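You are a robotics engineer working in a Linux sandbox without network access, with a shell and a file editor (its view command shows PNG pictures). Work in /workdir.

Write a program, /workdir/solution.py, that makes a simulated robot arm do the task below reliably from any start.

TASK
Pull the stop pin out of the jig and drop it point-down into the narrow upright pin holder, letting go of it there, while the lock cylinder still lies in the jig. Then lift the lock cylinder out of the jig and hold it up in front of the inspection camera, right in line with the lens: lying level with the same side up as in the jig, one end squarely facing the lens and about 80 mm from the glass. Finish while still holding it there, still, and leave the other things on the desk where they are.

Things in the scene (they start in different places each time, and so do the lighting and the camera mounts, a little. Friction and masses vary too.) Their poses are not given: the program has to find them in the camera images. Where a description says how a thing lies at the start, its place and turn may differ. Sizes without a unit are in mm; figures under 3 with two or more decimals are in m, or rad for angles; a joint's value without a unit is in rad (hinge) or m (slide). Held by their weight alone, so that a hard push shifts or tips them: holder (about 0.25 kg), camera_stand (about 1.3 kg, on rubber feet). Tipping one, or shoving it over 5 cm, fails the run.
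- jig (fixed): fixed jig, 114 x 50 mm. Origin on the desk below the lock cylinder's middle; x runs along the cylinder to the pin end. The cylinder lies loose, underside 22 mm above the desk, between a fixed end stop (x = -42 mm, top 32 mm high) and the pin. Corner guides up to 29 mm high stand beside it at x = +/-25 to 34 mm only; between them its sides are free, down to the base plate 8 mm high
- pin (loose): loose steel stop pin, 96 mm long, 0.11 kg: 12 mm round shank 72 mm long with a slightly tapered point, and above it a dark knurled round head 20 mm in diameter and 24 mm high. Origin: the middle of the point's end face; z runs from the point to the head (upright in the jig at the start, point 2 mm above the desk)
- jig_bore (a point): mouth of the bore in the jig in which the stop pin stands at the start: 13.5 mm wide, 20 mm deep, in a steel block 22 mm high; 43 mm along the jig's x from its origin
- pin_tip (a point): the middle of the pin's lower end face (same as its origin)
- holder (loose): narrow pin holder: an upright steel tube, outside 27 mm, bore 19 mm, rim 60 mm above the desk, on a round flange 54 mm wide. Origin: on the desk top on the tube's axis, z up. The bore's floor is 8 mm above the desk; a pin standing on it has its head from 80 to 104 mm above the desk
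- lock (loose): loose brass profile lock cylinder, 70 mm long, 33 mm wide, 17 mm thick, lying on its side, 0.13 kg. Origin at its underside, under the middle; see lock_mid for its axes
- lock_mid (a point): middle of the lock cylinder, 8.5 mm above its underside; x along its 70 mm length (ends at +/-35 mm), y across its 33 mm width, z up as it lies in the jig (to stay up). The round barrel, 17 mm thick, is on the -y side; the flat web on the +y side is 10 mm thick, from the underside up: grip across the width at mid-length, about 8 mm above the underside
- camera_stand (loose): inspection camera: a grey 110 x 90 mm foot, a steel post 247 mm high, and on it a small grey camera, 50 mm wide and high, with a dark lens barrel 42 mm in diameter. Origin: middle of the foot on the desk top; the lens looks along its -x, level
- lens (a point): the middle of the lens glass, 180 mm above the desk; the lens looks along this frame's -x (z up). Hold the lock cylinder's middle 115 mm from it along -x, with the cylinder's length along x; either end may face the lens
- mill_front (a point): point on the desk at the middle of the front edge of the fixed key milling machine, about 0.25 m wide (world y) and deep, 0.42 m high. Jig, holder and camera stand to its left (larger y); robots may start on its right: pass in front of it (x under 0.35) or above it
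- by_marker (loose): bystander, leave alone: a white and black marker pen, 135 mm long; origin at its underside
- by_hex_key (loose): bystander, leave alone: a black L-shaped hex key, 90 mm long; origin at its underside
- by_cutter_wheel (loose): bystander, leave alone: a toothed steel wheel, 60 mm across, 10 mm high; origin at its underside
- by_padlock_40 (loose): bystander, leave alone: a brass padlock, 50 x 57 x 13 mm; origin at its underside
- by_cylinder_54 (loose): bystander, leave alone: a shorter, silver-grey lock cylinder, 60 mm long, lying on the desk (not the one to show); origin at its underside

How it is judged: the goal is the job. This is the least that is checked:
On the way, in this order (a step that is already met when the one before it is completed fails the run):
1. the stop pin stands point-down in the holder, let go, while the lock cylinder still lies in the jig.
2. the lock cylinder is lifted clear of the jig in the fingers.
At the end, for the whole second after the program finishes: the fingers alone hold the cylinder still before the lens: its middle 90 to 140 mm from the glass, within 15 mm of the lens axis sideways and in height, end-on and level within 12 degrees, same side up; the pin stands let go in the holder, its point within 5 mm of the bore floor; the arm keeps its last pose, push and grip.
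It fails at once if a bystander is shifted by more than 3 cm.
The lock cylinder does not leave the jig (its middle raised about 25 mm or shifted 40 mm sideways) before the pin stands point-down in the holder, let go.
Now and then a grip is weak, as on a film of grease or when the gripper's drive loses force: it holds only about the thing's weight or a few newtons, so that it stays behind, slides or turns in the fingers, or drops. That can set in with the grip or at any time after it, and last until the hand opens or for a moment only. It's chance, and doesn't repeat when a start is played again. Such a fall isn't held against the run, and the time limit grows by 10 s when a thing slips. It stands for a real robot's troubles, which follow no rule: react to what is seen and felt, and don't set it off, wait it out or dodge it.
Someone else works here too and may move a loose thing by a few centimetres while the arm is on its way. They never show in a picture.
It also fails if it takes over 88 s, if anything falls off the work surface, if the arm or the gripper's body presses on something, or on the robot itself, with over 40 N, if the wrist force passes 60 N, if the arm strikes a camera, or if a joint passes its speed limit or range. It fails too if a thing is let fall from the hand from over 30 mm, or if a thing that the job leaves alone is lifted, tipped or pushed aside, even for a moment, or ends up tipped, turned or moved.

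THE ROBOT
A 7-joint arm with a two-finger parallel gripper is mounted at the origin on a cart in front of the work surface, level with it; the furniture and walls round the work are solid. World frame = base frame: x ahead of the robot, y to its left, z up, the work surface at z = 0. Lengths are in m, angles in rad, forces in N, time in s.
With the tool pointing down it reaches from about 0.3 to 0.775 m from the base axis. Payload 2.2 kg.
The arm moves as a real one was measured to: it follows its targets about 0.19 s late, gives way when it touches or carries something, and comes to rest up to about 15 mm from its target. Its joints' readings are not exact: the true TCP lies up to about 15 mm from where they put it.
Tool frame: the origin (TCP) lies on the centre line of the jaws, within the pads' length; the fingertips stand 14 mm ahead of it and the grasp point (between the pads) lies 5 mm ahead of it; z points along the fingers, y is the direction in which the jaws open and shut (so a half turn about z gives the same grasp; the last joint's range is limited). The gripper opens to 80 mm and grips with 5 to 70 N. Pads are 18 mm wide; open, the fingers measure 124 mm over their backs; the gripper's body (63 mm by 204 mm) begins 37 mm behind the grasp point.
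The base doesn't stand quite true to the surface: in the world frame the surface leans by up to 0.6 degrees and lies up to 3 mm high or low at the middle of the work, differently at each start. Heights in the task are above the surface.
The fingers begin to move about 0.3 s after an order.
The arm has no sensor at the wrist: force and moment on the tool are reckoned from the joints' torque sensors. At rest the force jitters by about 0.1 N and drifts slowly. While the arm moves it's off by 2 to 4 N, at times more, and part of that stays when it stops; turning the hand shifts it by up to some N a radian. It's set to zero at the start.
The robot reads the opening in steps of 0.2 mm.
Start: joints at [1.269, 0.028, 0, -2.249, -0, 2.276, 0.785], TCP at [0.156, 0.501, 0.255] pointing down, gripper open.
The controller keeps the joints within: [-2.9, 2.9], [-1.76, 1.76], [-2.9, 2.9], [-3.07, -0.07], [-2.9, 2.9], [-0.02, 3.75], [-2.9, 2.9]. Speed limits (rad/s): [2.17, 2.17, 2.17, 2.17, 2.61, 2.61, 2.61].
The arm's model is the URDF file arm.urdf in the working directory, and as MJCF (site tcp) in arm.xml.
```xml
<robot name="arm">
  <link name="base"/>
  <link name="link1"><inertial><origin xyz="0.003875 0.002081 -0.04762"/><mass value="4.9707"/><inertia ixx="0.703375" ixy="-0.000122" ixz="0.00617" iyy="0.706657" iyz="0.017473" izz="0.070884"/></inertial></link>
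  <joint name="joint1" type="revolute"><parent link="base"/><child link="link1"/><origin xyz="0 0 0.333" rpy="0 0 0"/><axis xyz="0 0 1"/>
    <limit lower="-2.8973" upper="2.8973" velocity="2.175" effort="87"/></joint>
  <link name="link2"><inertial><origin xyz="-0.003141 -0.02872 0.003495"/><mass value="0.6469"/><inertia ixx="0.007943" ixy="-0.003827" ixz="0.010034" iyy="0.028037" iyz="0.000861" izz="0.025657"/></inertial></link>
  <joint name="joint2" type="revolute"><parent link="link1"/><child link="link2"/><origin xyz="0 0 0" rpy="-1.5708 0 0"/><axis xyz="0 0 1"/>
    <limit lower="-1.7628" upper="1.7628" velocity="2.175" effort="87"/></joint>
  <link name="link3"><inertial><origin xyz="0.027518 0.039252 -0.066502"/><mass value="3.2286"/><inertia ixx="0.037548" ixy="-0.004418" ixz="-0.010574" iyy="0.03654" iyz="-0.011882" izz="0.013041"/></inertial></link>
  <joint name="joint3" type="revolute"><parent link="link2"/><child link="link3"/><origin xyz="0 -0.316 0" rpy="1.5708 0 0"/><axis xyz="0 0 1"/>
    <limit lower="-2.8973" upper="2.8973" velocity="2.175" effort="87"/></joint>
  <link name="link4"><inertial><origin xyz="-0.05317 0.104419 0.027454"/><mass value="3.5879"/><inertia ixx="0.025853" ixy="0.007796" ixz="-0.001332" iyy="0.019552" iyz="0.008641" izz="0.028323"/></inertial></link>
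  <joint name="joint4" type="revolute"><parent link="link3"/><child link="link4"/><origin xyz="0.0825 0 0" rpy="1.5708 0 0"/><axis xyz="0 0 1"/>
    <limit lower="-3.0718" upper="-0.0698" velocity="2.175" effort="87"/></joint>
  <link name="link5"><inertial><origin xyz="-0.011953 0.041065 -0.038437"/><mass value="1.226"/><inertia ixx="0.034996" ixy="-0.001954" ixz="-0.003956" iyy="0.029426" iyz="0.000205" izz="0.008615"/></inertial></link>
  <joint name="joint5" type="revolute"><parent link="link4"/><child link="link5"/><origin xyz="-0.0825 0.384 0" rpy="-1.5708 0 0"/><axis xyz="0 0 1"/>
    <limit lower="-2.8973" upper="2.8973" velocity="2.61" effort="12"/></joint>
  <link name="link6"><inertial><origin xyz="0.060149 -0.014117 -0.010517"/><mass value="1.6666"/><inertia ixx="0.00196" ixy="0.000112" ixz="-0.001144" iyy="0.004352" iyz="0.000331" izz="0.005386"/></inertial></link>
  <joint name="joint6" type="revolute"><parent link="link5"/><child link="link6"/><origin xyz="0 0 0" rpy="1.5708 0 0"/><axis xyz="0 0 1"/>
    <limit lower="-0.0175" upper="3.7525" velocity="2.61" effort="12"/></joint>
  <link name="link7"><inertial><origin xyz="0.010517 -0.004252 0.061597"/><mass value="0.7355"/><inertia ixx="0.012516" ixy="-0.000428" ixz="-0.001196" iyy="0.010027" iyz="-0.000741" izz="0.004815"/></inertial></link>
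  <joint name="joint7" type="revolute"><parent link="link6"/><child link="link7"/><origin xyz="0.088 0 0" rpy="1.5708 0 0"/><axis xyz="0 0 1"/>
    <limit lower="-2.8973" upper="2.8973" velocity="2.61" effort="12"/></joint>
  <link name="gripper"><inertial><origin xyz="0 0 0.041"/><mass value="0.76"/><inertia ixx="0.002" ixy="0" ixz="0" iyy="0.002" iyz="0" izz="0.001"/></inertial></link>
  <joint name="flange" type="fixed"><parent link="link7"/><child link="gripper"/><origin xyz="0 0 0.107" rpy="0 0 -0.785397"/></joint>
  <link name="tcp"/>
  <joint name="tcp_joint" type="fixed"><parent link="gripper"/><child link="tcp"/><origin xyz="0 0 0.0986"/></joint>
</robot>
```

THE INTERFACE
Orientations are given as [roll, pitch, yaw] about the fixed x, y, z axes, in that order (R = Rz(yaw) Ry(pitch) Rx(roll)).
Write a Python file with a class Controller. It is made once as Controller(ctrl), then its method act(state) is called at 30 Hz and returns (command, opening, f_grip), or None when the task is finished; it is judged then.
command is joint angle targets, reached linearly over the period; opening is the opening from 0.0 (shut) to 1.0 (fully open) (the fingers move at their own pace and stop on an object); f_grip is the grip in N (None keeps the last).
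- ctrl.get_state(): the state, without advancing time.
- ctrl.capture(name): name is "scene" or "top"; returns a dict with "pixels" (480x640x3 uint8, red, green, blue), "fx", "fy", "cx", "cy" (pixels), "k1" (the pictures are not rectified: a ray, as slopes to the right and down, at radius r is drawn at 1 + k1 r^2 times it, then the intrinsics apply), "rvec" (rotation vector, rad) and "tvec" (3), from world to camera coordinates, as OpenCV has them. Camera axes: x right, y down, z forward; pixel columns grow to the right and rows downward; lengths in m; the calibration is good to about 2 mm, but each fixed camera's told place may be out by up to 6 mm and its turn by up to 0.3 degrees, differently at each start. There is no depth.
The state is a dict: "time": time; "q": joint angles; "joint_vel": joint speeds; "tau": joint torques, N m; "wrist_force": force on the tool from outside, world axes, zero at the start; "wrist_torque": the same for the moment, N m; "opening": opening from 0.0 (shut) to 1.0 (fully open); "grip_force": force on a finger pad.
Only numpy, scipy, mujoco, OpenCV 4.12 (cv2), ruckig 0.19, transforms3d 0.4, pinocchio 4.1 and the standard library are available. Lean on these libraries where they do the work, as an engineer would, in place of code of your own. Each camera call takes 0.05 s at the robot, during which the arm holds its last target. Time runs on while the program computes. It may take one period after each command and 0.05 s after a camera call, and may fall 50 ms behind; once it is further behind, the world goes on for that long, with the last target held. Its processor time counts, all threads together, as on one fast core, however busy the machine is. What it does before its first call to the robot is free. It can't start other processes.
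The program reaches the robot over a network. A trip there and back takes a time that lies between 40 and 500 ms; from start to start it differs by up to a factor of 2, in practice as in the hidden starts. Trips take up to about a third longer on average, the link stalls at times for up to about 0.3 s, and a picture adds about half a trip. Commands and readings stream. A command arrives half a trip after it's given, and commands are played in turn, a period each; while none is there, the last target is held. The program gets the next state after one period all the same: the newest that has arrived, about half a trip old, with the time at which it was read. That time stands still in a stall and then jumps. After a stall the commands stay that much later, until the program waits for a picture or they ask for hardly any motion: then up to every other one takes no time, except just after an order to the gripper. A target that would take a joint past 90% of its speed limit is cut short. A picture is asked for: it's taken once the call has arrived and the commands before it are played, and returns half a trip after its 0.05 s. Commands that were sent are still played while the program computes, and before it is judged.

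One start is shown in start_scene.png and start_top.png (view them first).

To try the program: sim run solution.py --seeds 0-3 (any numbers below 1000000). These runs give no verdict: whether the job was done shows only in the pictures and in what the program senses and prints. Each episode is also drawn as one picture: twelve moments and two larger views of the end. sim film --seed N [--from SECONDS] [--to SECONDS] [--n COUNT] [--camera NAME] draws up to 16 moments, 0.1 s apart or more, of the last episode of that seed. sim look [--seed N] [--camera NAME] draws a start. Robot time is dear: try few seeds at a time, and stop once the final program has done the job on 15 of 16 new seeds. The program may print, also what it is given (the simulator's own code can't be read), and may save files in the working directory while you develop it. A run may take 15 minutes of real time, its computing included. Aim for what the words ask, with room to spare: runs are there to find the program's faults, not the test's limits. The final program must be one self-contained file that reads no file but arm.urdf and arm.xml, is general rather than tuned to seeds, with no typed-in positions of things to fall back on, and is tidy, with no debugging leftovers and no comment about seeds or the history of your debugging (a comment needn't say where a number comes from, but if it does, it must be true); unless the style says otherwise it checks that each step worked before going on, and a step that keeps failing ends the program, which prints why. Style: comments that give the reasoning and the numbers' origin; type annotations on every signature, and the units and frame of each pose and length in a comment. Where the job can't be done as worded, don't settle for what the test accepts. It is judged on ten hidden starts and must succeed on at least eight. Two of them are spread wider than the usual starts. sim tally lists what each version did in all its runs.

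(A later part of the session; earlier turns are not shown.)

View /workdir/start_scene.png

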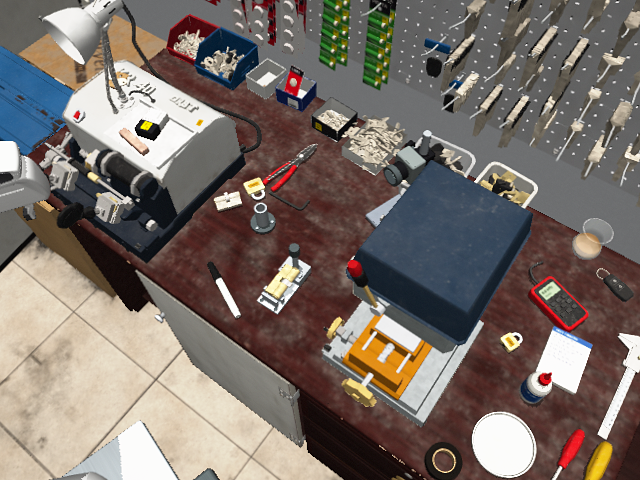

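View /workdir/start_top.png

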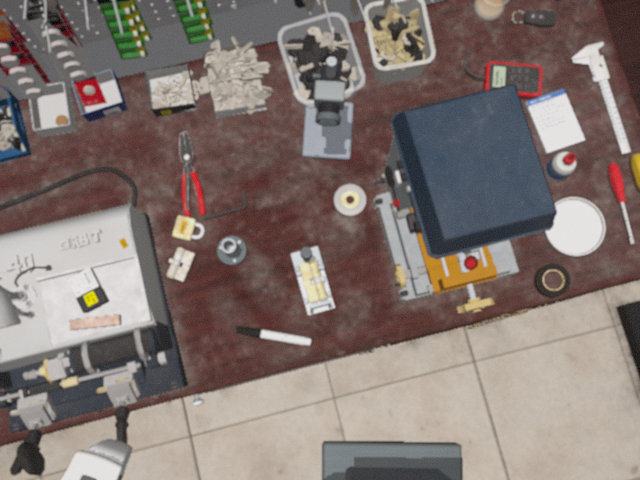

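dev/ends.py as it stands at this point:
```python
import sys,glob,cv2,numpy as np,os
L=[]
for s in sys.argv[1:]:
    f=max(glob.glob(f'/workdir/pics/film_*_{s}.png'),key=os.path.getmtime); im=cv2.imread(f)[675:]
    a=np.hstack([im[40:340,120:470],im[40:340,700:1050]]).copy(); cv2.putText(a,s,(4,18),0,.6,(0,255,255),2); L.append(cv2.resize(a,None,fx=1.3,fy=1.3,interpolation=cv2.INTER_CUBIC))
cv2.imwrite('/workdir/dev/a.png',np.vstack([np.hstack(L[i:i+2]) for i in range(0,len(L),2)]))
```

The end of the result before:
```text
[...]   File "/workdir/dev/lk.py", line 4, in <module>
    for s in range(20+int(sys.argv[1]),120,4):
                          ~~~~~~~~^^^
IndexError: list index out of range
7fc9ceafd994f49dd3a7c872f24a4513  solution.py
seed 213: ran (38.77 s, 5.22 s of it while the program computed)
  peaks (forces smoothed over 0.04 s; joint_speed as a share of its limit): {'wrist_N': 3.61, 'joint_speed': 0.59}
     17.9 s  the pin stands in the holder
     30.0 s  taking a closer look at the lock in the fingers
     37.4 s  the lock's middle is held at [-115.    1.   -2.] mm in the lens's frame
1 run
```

```bash
cd /workdir/dev; cat lk.py; cp lk.pkl lk_old.pkl; for i in 0 1 2 3; do python lk.py $i > lk$i.txt 2>&1 & done; wait; cat lk?.txt | tail; python - <<'E'
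import pickle,numpy as np
o=pickle.load(open('lk_old.pkl','rb')); n={}
for i in range(4): n.update(pickle.load(open(f'lk{i}.pkl','rb')))
print(len(n),max(abs(np.array(o[k][0][0])-np.array(n[k][0][0])).max() for k in o))
E
cd ..; sim run solution.py --seeds 220-223 | grep -v "printed:\|drawn"; python dev/ends.py 220 221 222 223
```

View /workdir/dev/a.png

```text
from pl import *
cv2.setNumThreads(1)
out={}
for s in range(20+int(sys.argv[1]),120,4):
    d=load(3);d['top']['pixels']=cv2.imread(f'../data/look/t{s}.png')[...,::-1].copy();v=View('top',d['top'],d['state']);w=World(K,[v]);sc=[]
    A=np.array([(.28,-.02),(.92,.55)])
    for n,m,l,a,y in(('mill',MODELS['mill'],.361,np.array([(0.45,-0.2),(0.8,0.15)]),range(-30,46,3)),('stand',MODELS['stand'],.01,A,range(-72,73,4)),('jig',LOADED_JIG,.015,A,range(0,360,5)),('holder',MODELS['holder'],.007,A,[0])):
        f=w.find(v,m,np.eye(4),l,a,np.radians(y));w.put(n,f[0][1],np.zeros(6));sc+=[f[0][0],f[1][0]]
    T=frame((.632,-.024,0),np.radians(16)*UP)@inv(w.pose('mill'))
    P=[T@w.pose(n) for n in('jig','holder','stand')];out[s]=([(p[0,3]*1e3,p[1,3]*1e3,np.degrees(heading(p[:,0]))) for p in P],sc)
pickle.dump(out,open(f'lk{sys.argv[1]}.pkl','wb'))
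100 1.9996953903127803
seed 220: ran (28.91 s, 2.32 s of it while the program computed)
  peaks (forces smoothed over 0.04 s; joint_speed as a share of its limit): {'wrist_N': 2.75, 'joint_speed': 0.35}
     18.1 s  the pin stands in the holder
     27.5 s  the lock's middle is held at [-114.   -1.   -1.] mm in the lens's frame
seed 221: ran (29.92 s, 2.48 s of it while the program computed)
  peaks (forces smoothed over 0.04 s; joint_speed as a share of its limit): {'wrist_N': 4.37, 'joint_speed': 0.45}; upsets: ['holder was moved 17 mm at 4.9 s']
     13.1 s  the holder has moved by 16 mm
     19.7 s  the pin stands in the holder
     28.6 s  the lock's middle is held at [-115.   -0.   -0.] mm in the lens's frame
seed 222: ran (34.0 s, 3.51 s of it while the program computed)
  peaks (forces smoothed over 0.04 s; joint_speed as a share of its limit): {'wrist_N': 3.0, 'joint_speed': 0.7}; upsets: ['holder was moved 31 mm at 5.1 s']
      9.8 s  poor grip on the pin: 18.0 mm, 23 N
     14.4 s  the holder has moved by 30 mm
     20.3 s  the pin stands in the holder
     32.6 s  the lock's middle is held at [-117.   -0.   -3.] mm in the lens's frame
seed 223: ran (28.96 s, 2.27 s of it while the program computed)
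  peaks (forces smoothed over 0.04 s; joint_speed as a share of its limit): {'wrist_N': 4.01, 'joint_speed': 0.5}; upsets: ['holder was moved 23 mm at 6.2 s']
     12.8 s  the holder has moved by 23 mm
     18.6 s  the pin stands in the holder
     27.6 s  the lock's middle is held at [-115.    1.   -0.] mm in the lens's frame
4 run
```

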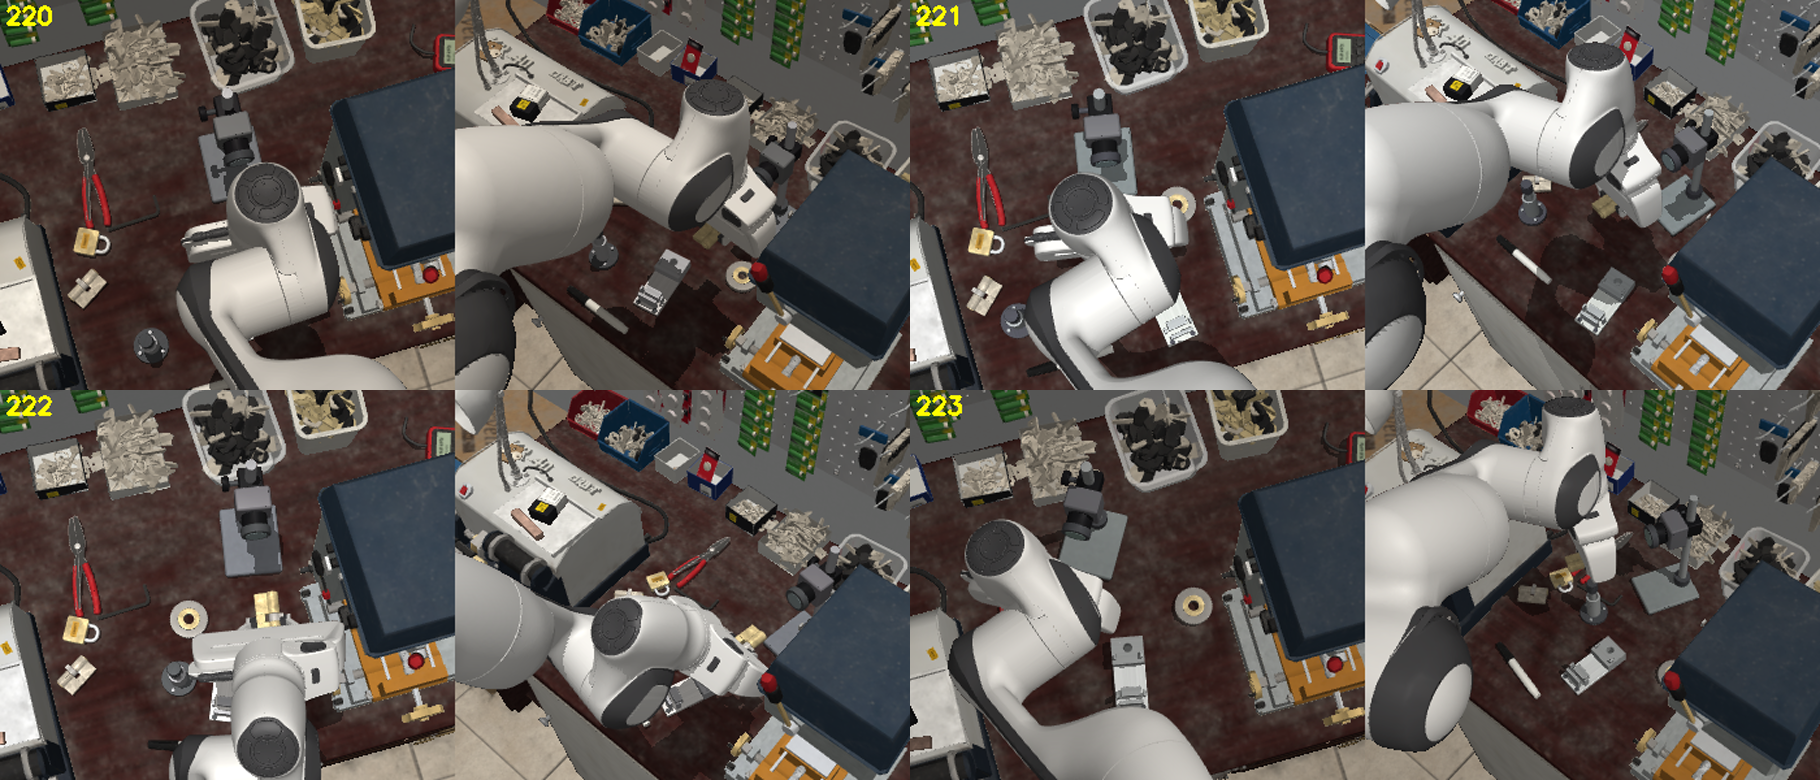

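```bash
cd /workdir; sim run solution.py --seeds 224-227 | grep -v "printed:\|drawn"; python dev/ends.py 224 225 226 227
```

View /workdir/dev/a.png

```text
seed 224: ran (30.22 s, 2.48 s of it while the program computed)
  peaks (forces smoothed over 0.04 s; joint_speed as a share of its limit): {'wrist_N': 2.4, 'joint_speed': 0.59}
     18.9 s  the pin stands in the holder
     28.8 s  the lock's middle is held at [-115.   -1.   -1.] mm in the lens's frame
seed 225: ran (30.77 s, 2.6 s of it while the program computed)
  peaks (forces smoothed over 0.04 s; joint_speed as a share of its limit): {'wrist_N': 2.45, 'joint_speed': 0.47}; upsets: ['holder was moved 20 mm at 4.6 s']
     12.6 s  the holder has moved by 20 mm
     19.4 s  the pin stands in the holder
     29.4 s  the lock's middle is held at [-115.   -2.    0.] mm in the lens's frame
seed 226: ran (37.5 s, 5.24 s of it while the program computed)
  peaks (forces smoothed over 0.04 s; joint_speed as a share of its limit): {'wrist_N': 2.77, 'joint_speed': 0.44}; upsets: ['holder was moved 32 mm at 5.2 s']
     13.2 s  the holder has moved by 32 mm
     20.0 s  the pin stands in the holder
     30.9 s  taking a closer look at the lock in the fingers
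     36.1 s  the lock's middle is held at [-115.   -0.    0.] mm in the lens's frame
seed 227: ran (32.59 s, 2.86 s of it while the program computed)
  peaks (forces smoothed over 0.04 s; joint_speed as a share of its limit): {'wrist_N': 2.13, 'joint_speed': 0.68}; upsets: ['holder was moved 24 mm at 5.1 s']
     12.4 s  the holder has moved by 25 mm
     19.6 s  the pin stands in the holder
     31.2 s  the lock's middle is held at [-115.   -0.    1.] mm in the lens's frame
4 run
```

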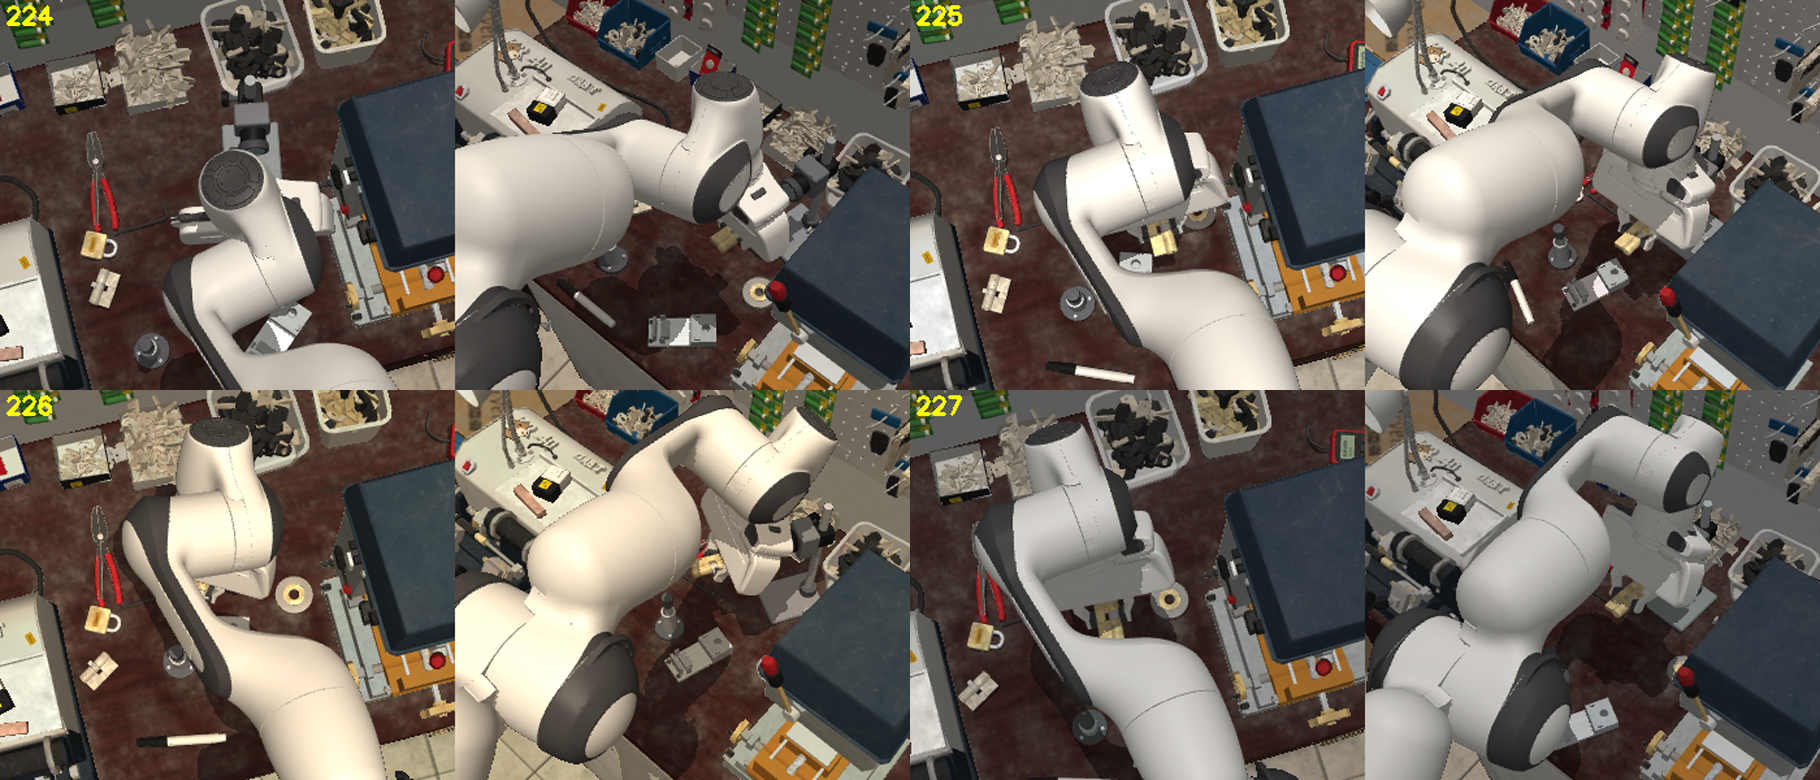

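```bash
cd /workdir; sim run solution.py --seeds 228-231 | grep -v "printed:\|drawn"; python dev/ends.py 228 229 230 231
```

View /workdir/dev/a.png

```text
seed 228: ran (29.65 s, 2.52 s of it while the program computed)
  peaks (forces smoothed over 0.04 s; joint_speed as a share of its limit): {'wrist_N': 4.09, 'joint_speed': 0.54}
     18.1 s  the pin stands in the holder
     28.3 s  the lock's middle is held at [-115.   -2.   -1.] mm in the lens's frame
seed 229: ran (36.41 s, 4.03 s of it while the program computed)
  peaks (forces smoothed over 0.04 s; joint_speed as a share of its limit): {'wrist_N': 2.73, 'joint_speed': 0.59}
     18.6 s  the pin stands in the holder
     28.6 s  taking a closer look at the lock in the fingers
     35.0 s  the lock's middle is held at [-114.    1.   -1.] mm in the lens's frame
seed 230: ran (28.17 s, 2.43 s of it while the program computed)
  peaks (forces smoothed over 0.04 s; joint_speed as a share of its limit): {'wrist_N': 2.5, 'joint_speed': 0.43}
     18.2 s  the pin stands in the holder
     26.8 s  the lock's middle is held at [-115.   -1.   -0.] mm in the lens's frame
seed 231: ran (31.4 s, 2.51 s of it while the program computed)
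  peaks (forces smoothed over 0.04 s; joint_speed as a share of its limit): {'wrist_N': 4.79, 'joint_speed': 0.53}; upsets: ['holder was moved 26 mm at 3.3 s']
     13.5 s  the holder has moved by 25 mm
     20.7 s  the pin stands in the holder
     30.0 s  the lock's middle is held at [-115.   -0.   -1.] mm in the lens's frame
4 run
```

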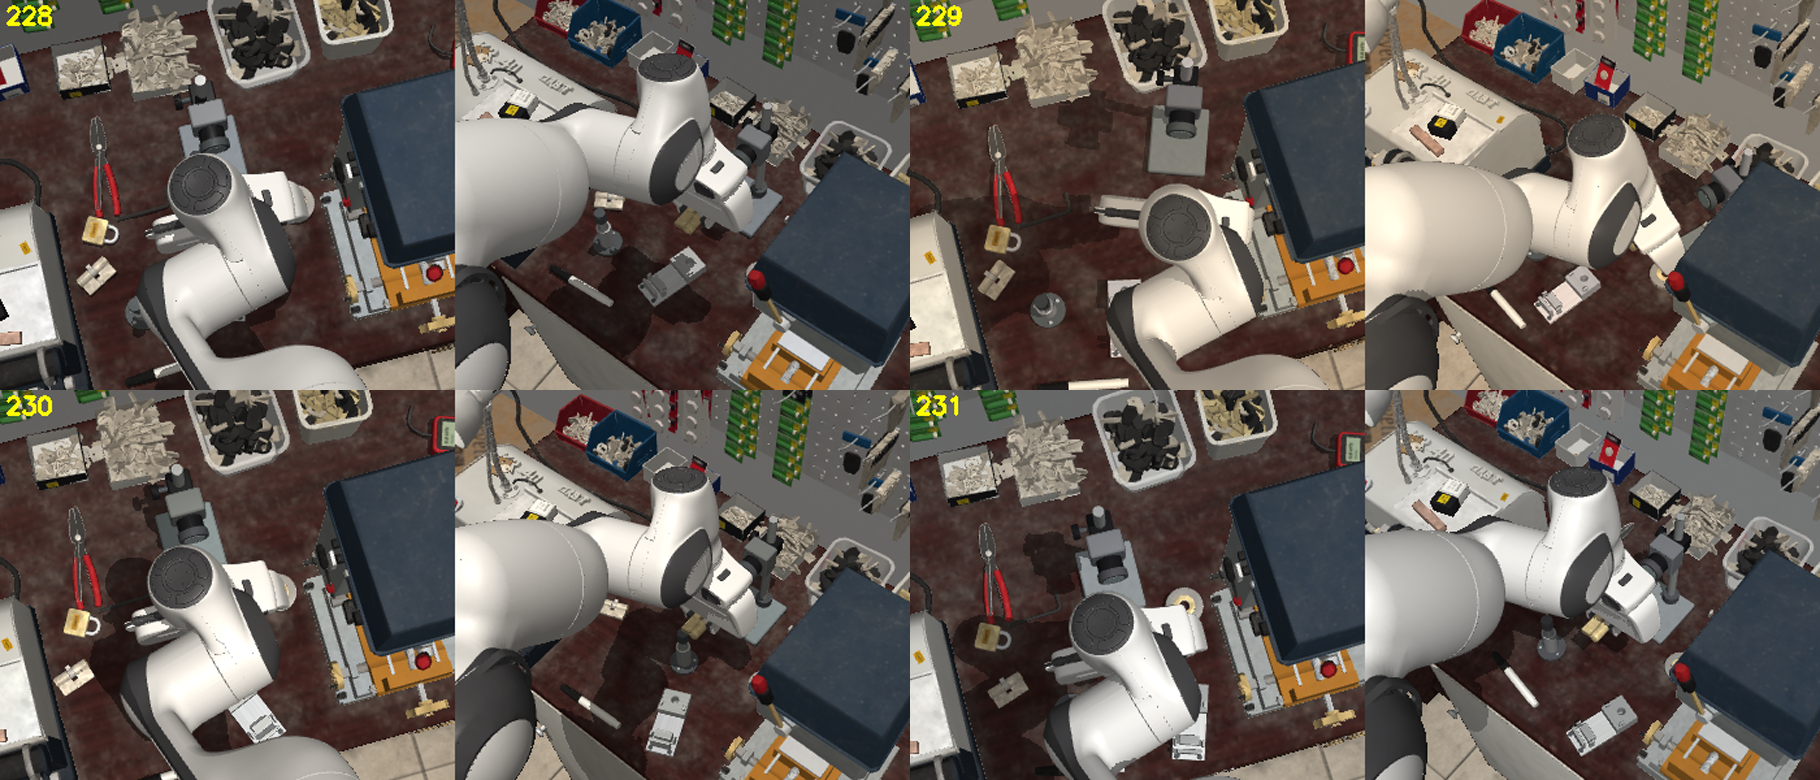

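```bash
cd /workdir; sim run solution.py --seeds 232-235 | grep -v "printed:\|drawn"; python dev/ends.py 232 233 234 235; md5sum solution.py; sim tally
```

View /workdir/dev/a.png

```text
seed 232: ran (32.02 s, 2.42 s of it while the program computed)
  peaks (forces smoothed over 0.04 s; joint_speed as a share of its limit): {'wrist_N': 2.59, 'joint_speed': 0.56}
     19.2 s  the pin stands in the holder
     24.8 s  poor grip on the lock: 32.5 mm, 5 N
     30.6 s  the lock's middle is held at [-114.   -1.   -0.] mm in the lens's frame
seed 233: ran (32.75 s, 3.33 s of it while the program computed)
  peaks (forces smoothed over 0.04 s; joint_speed as a share of its limit): {'wrist_N': 3.06, 'joint_speed': 0.59}
     17.8 s  the pin stands in the holder
     31.4 s  the lock's middle is held at [-117.   -1.   -2.] mm in the lens's frame
seed 234: ran (30.0 s, 2.59 s of it while the program computed)
  peaks (forces smoothed over 0.04 s; joint_speed as a share of its limit): {'wrist_N': 3.8, 'joint_speed': 0.5}; upsets: ['holder was moved 15 mm at 6.4 s']
     12.5 s  the holder has moved by 15 mm
     18.3 s  the pin stands in the holder
     28.6 s  the lock's middle is held at [-115.   -2.   -0.] mm in the lens's frame
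seed 235: ran (34.07 s, 4.52 s of it while the program computed)
  peaks (forces smoothed over 0.04 s; joint_speed as a share of its limit): {'wrist_N': 2.68, 'joint_speed': 0.63}; upsets: ['holder was moved 34 mm at 4.9 s']
     12.3 s  the holder has moved by 33 mm
     18.1 s  the pin stands in the holder
     27.6 s  taking a closer look at the lock in the fingers
     32.7 s  the lock's middle is held at [-115.   -2.   -1.] mm in the lens's frame
4 run
7fc9ceafd994f49dd3a7c872f24a4513  solution.py
versions 1-16: 53 runs
version 17, dev/dbg.py: 3 runs, on seeds 20-22; peak wrist force 9 N, highest fall 77 mm, largest shift of a thing to be left alone 0 mm
version 18, dev/dbg.py: 3 runs, on seeds 20,22,26; peak wrist force 39 N, highest fall 78 mm, largest shift of a thing to be left alone 0 mm
version 19, dev/dbg.py: 2 runs, on seeds 22,26; peak wrist force 6 N, highest fall 59 mm, largest shift of a thing to be left alone 0 mm
version 20, dev/dbg.py: 3 runs, on seeds 26-28; peak wrist force 4 N, highest fall 59 mm, largest shift of a thing to be left alone 0 mm
version 21, dev/dbg.py: 2 runs, on seeds 29-30; peak wrist force 4 N, highest fall 0 mm, largest shift of a thing to be left alone 0 mm
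version 22, dev/dbg.py: 1 runs, on seeds 31; peak wrist force 2 N, highest fall 0 mm, largest shift of a thing to be left alone 0 mm
version 23, dev/dbg.py: 1 runs, on seeds 32; peak wrist force 3 N, highest fall 0 mm, largest shift of a thing to be left alone 0 mm
version 24, dev/dbg.py: 2 runs, on seeds 33-34; peak wrist force 7 N, highest fall 101 mm, largest shift of a thing to be left alone 0 mm
version 25, solution.py: 4 runs, on seeds 200-203; peak wrist force 4 N, highest fall 0 mm, largest shift of a thing to be left alone 0 mm
version 26, solution.py: 12 runs, on seeds 204-215; peak wrist force 5 N, highest fall 1 mm, largest shift of a thing to be left alone 0 mm
version 27, dev/dbg.py: 1 runs, on seeds 213; peak wrist force 4 N, highest fall 0 mm, largest shift of a thing to be left alone 0 mm
version 28, solution.py as it stands: 17 runs, on seeds 213,220-235; peak wrist force 5 N, highest fall 1 mm, largest shift of a thing to be left alone 0 mm
```

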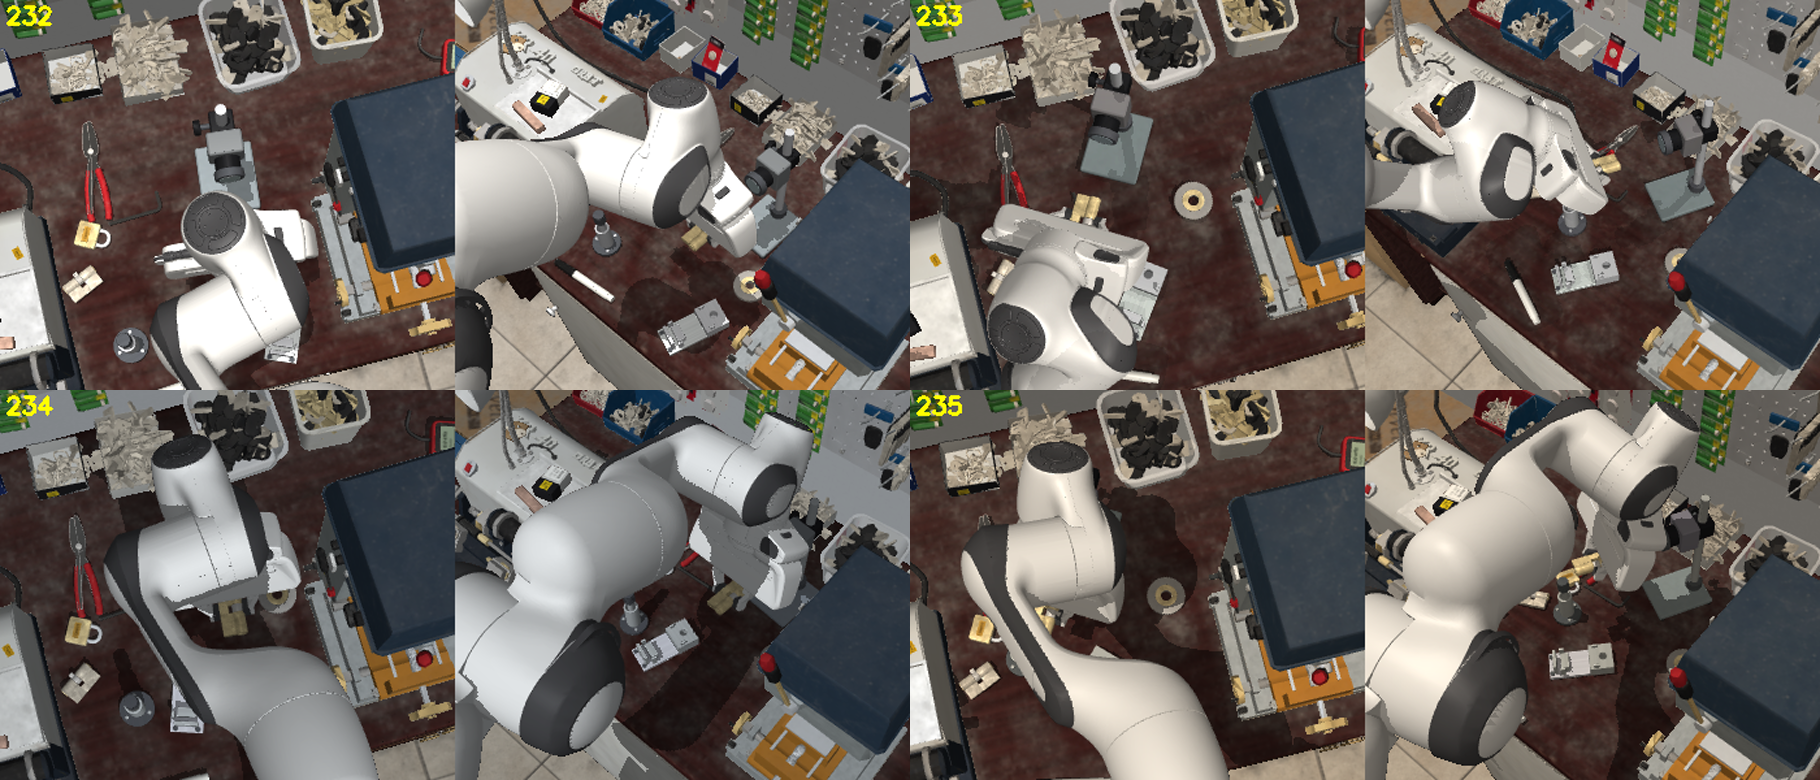

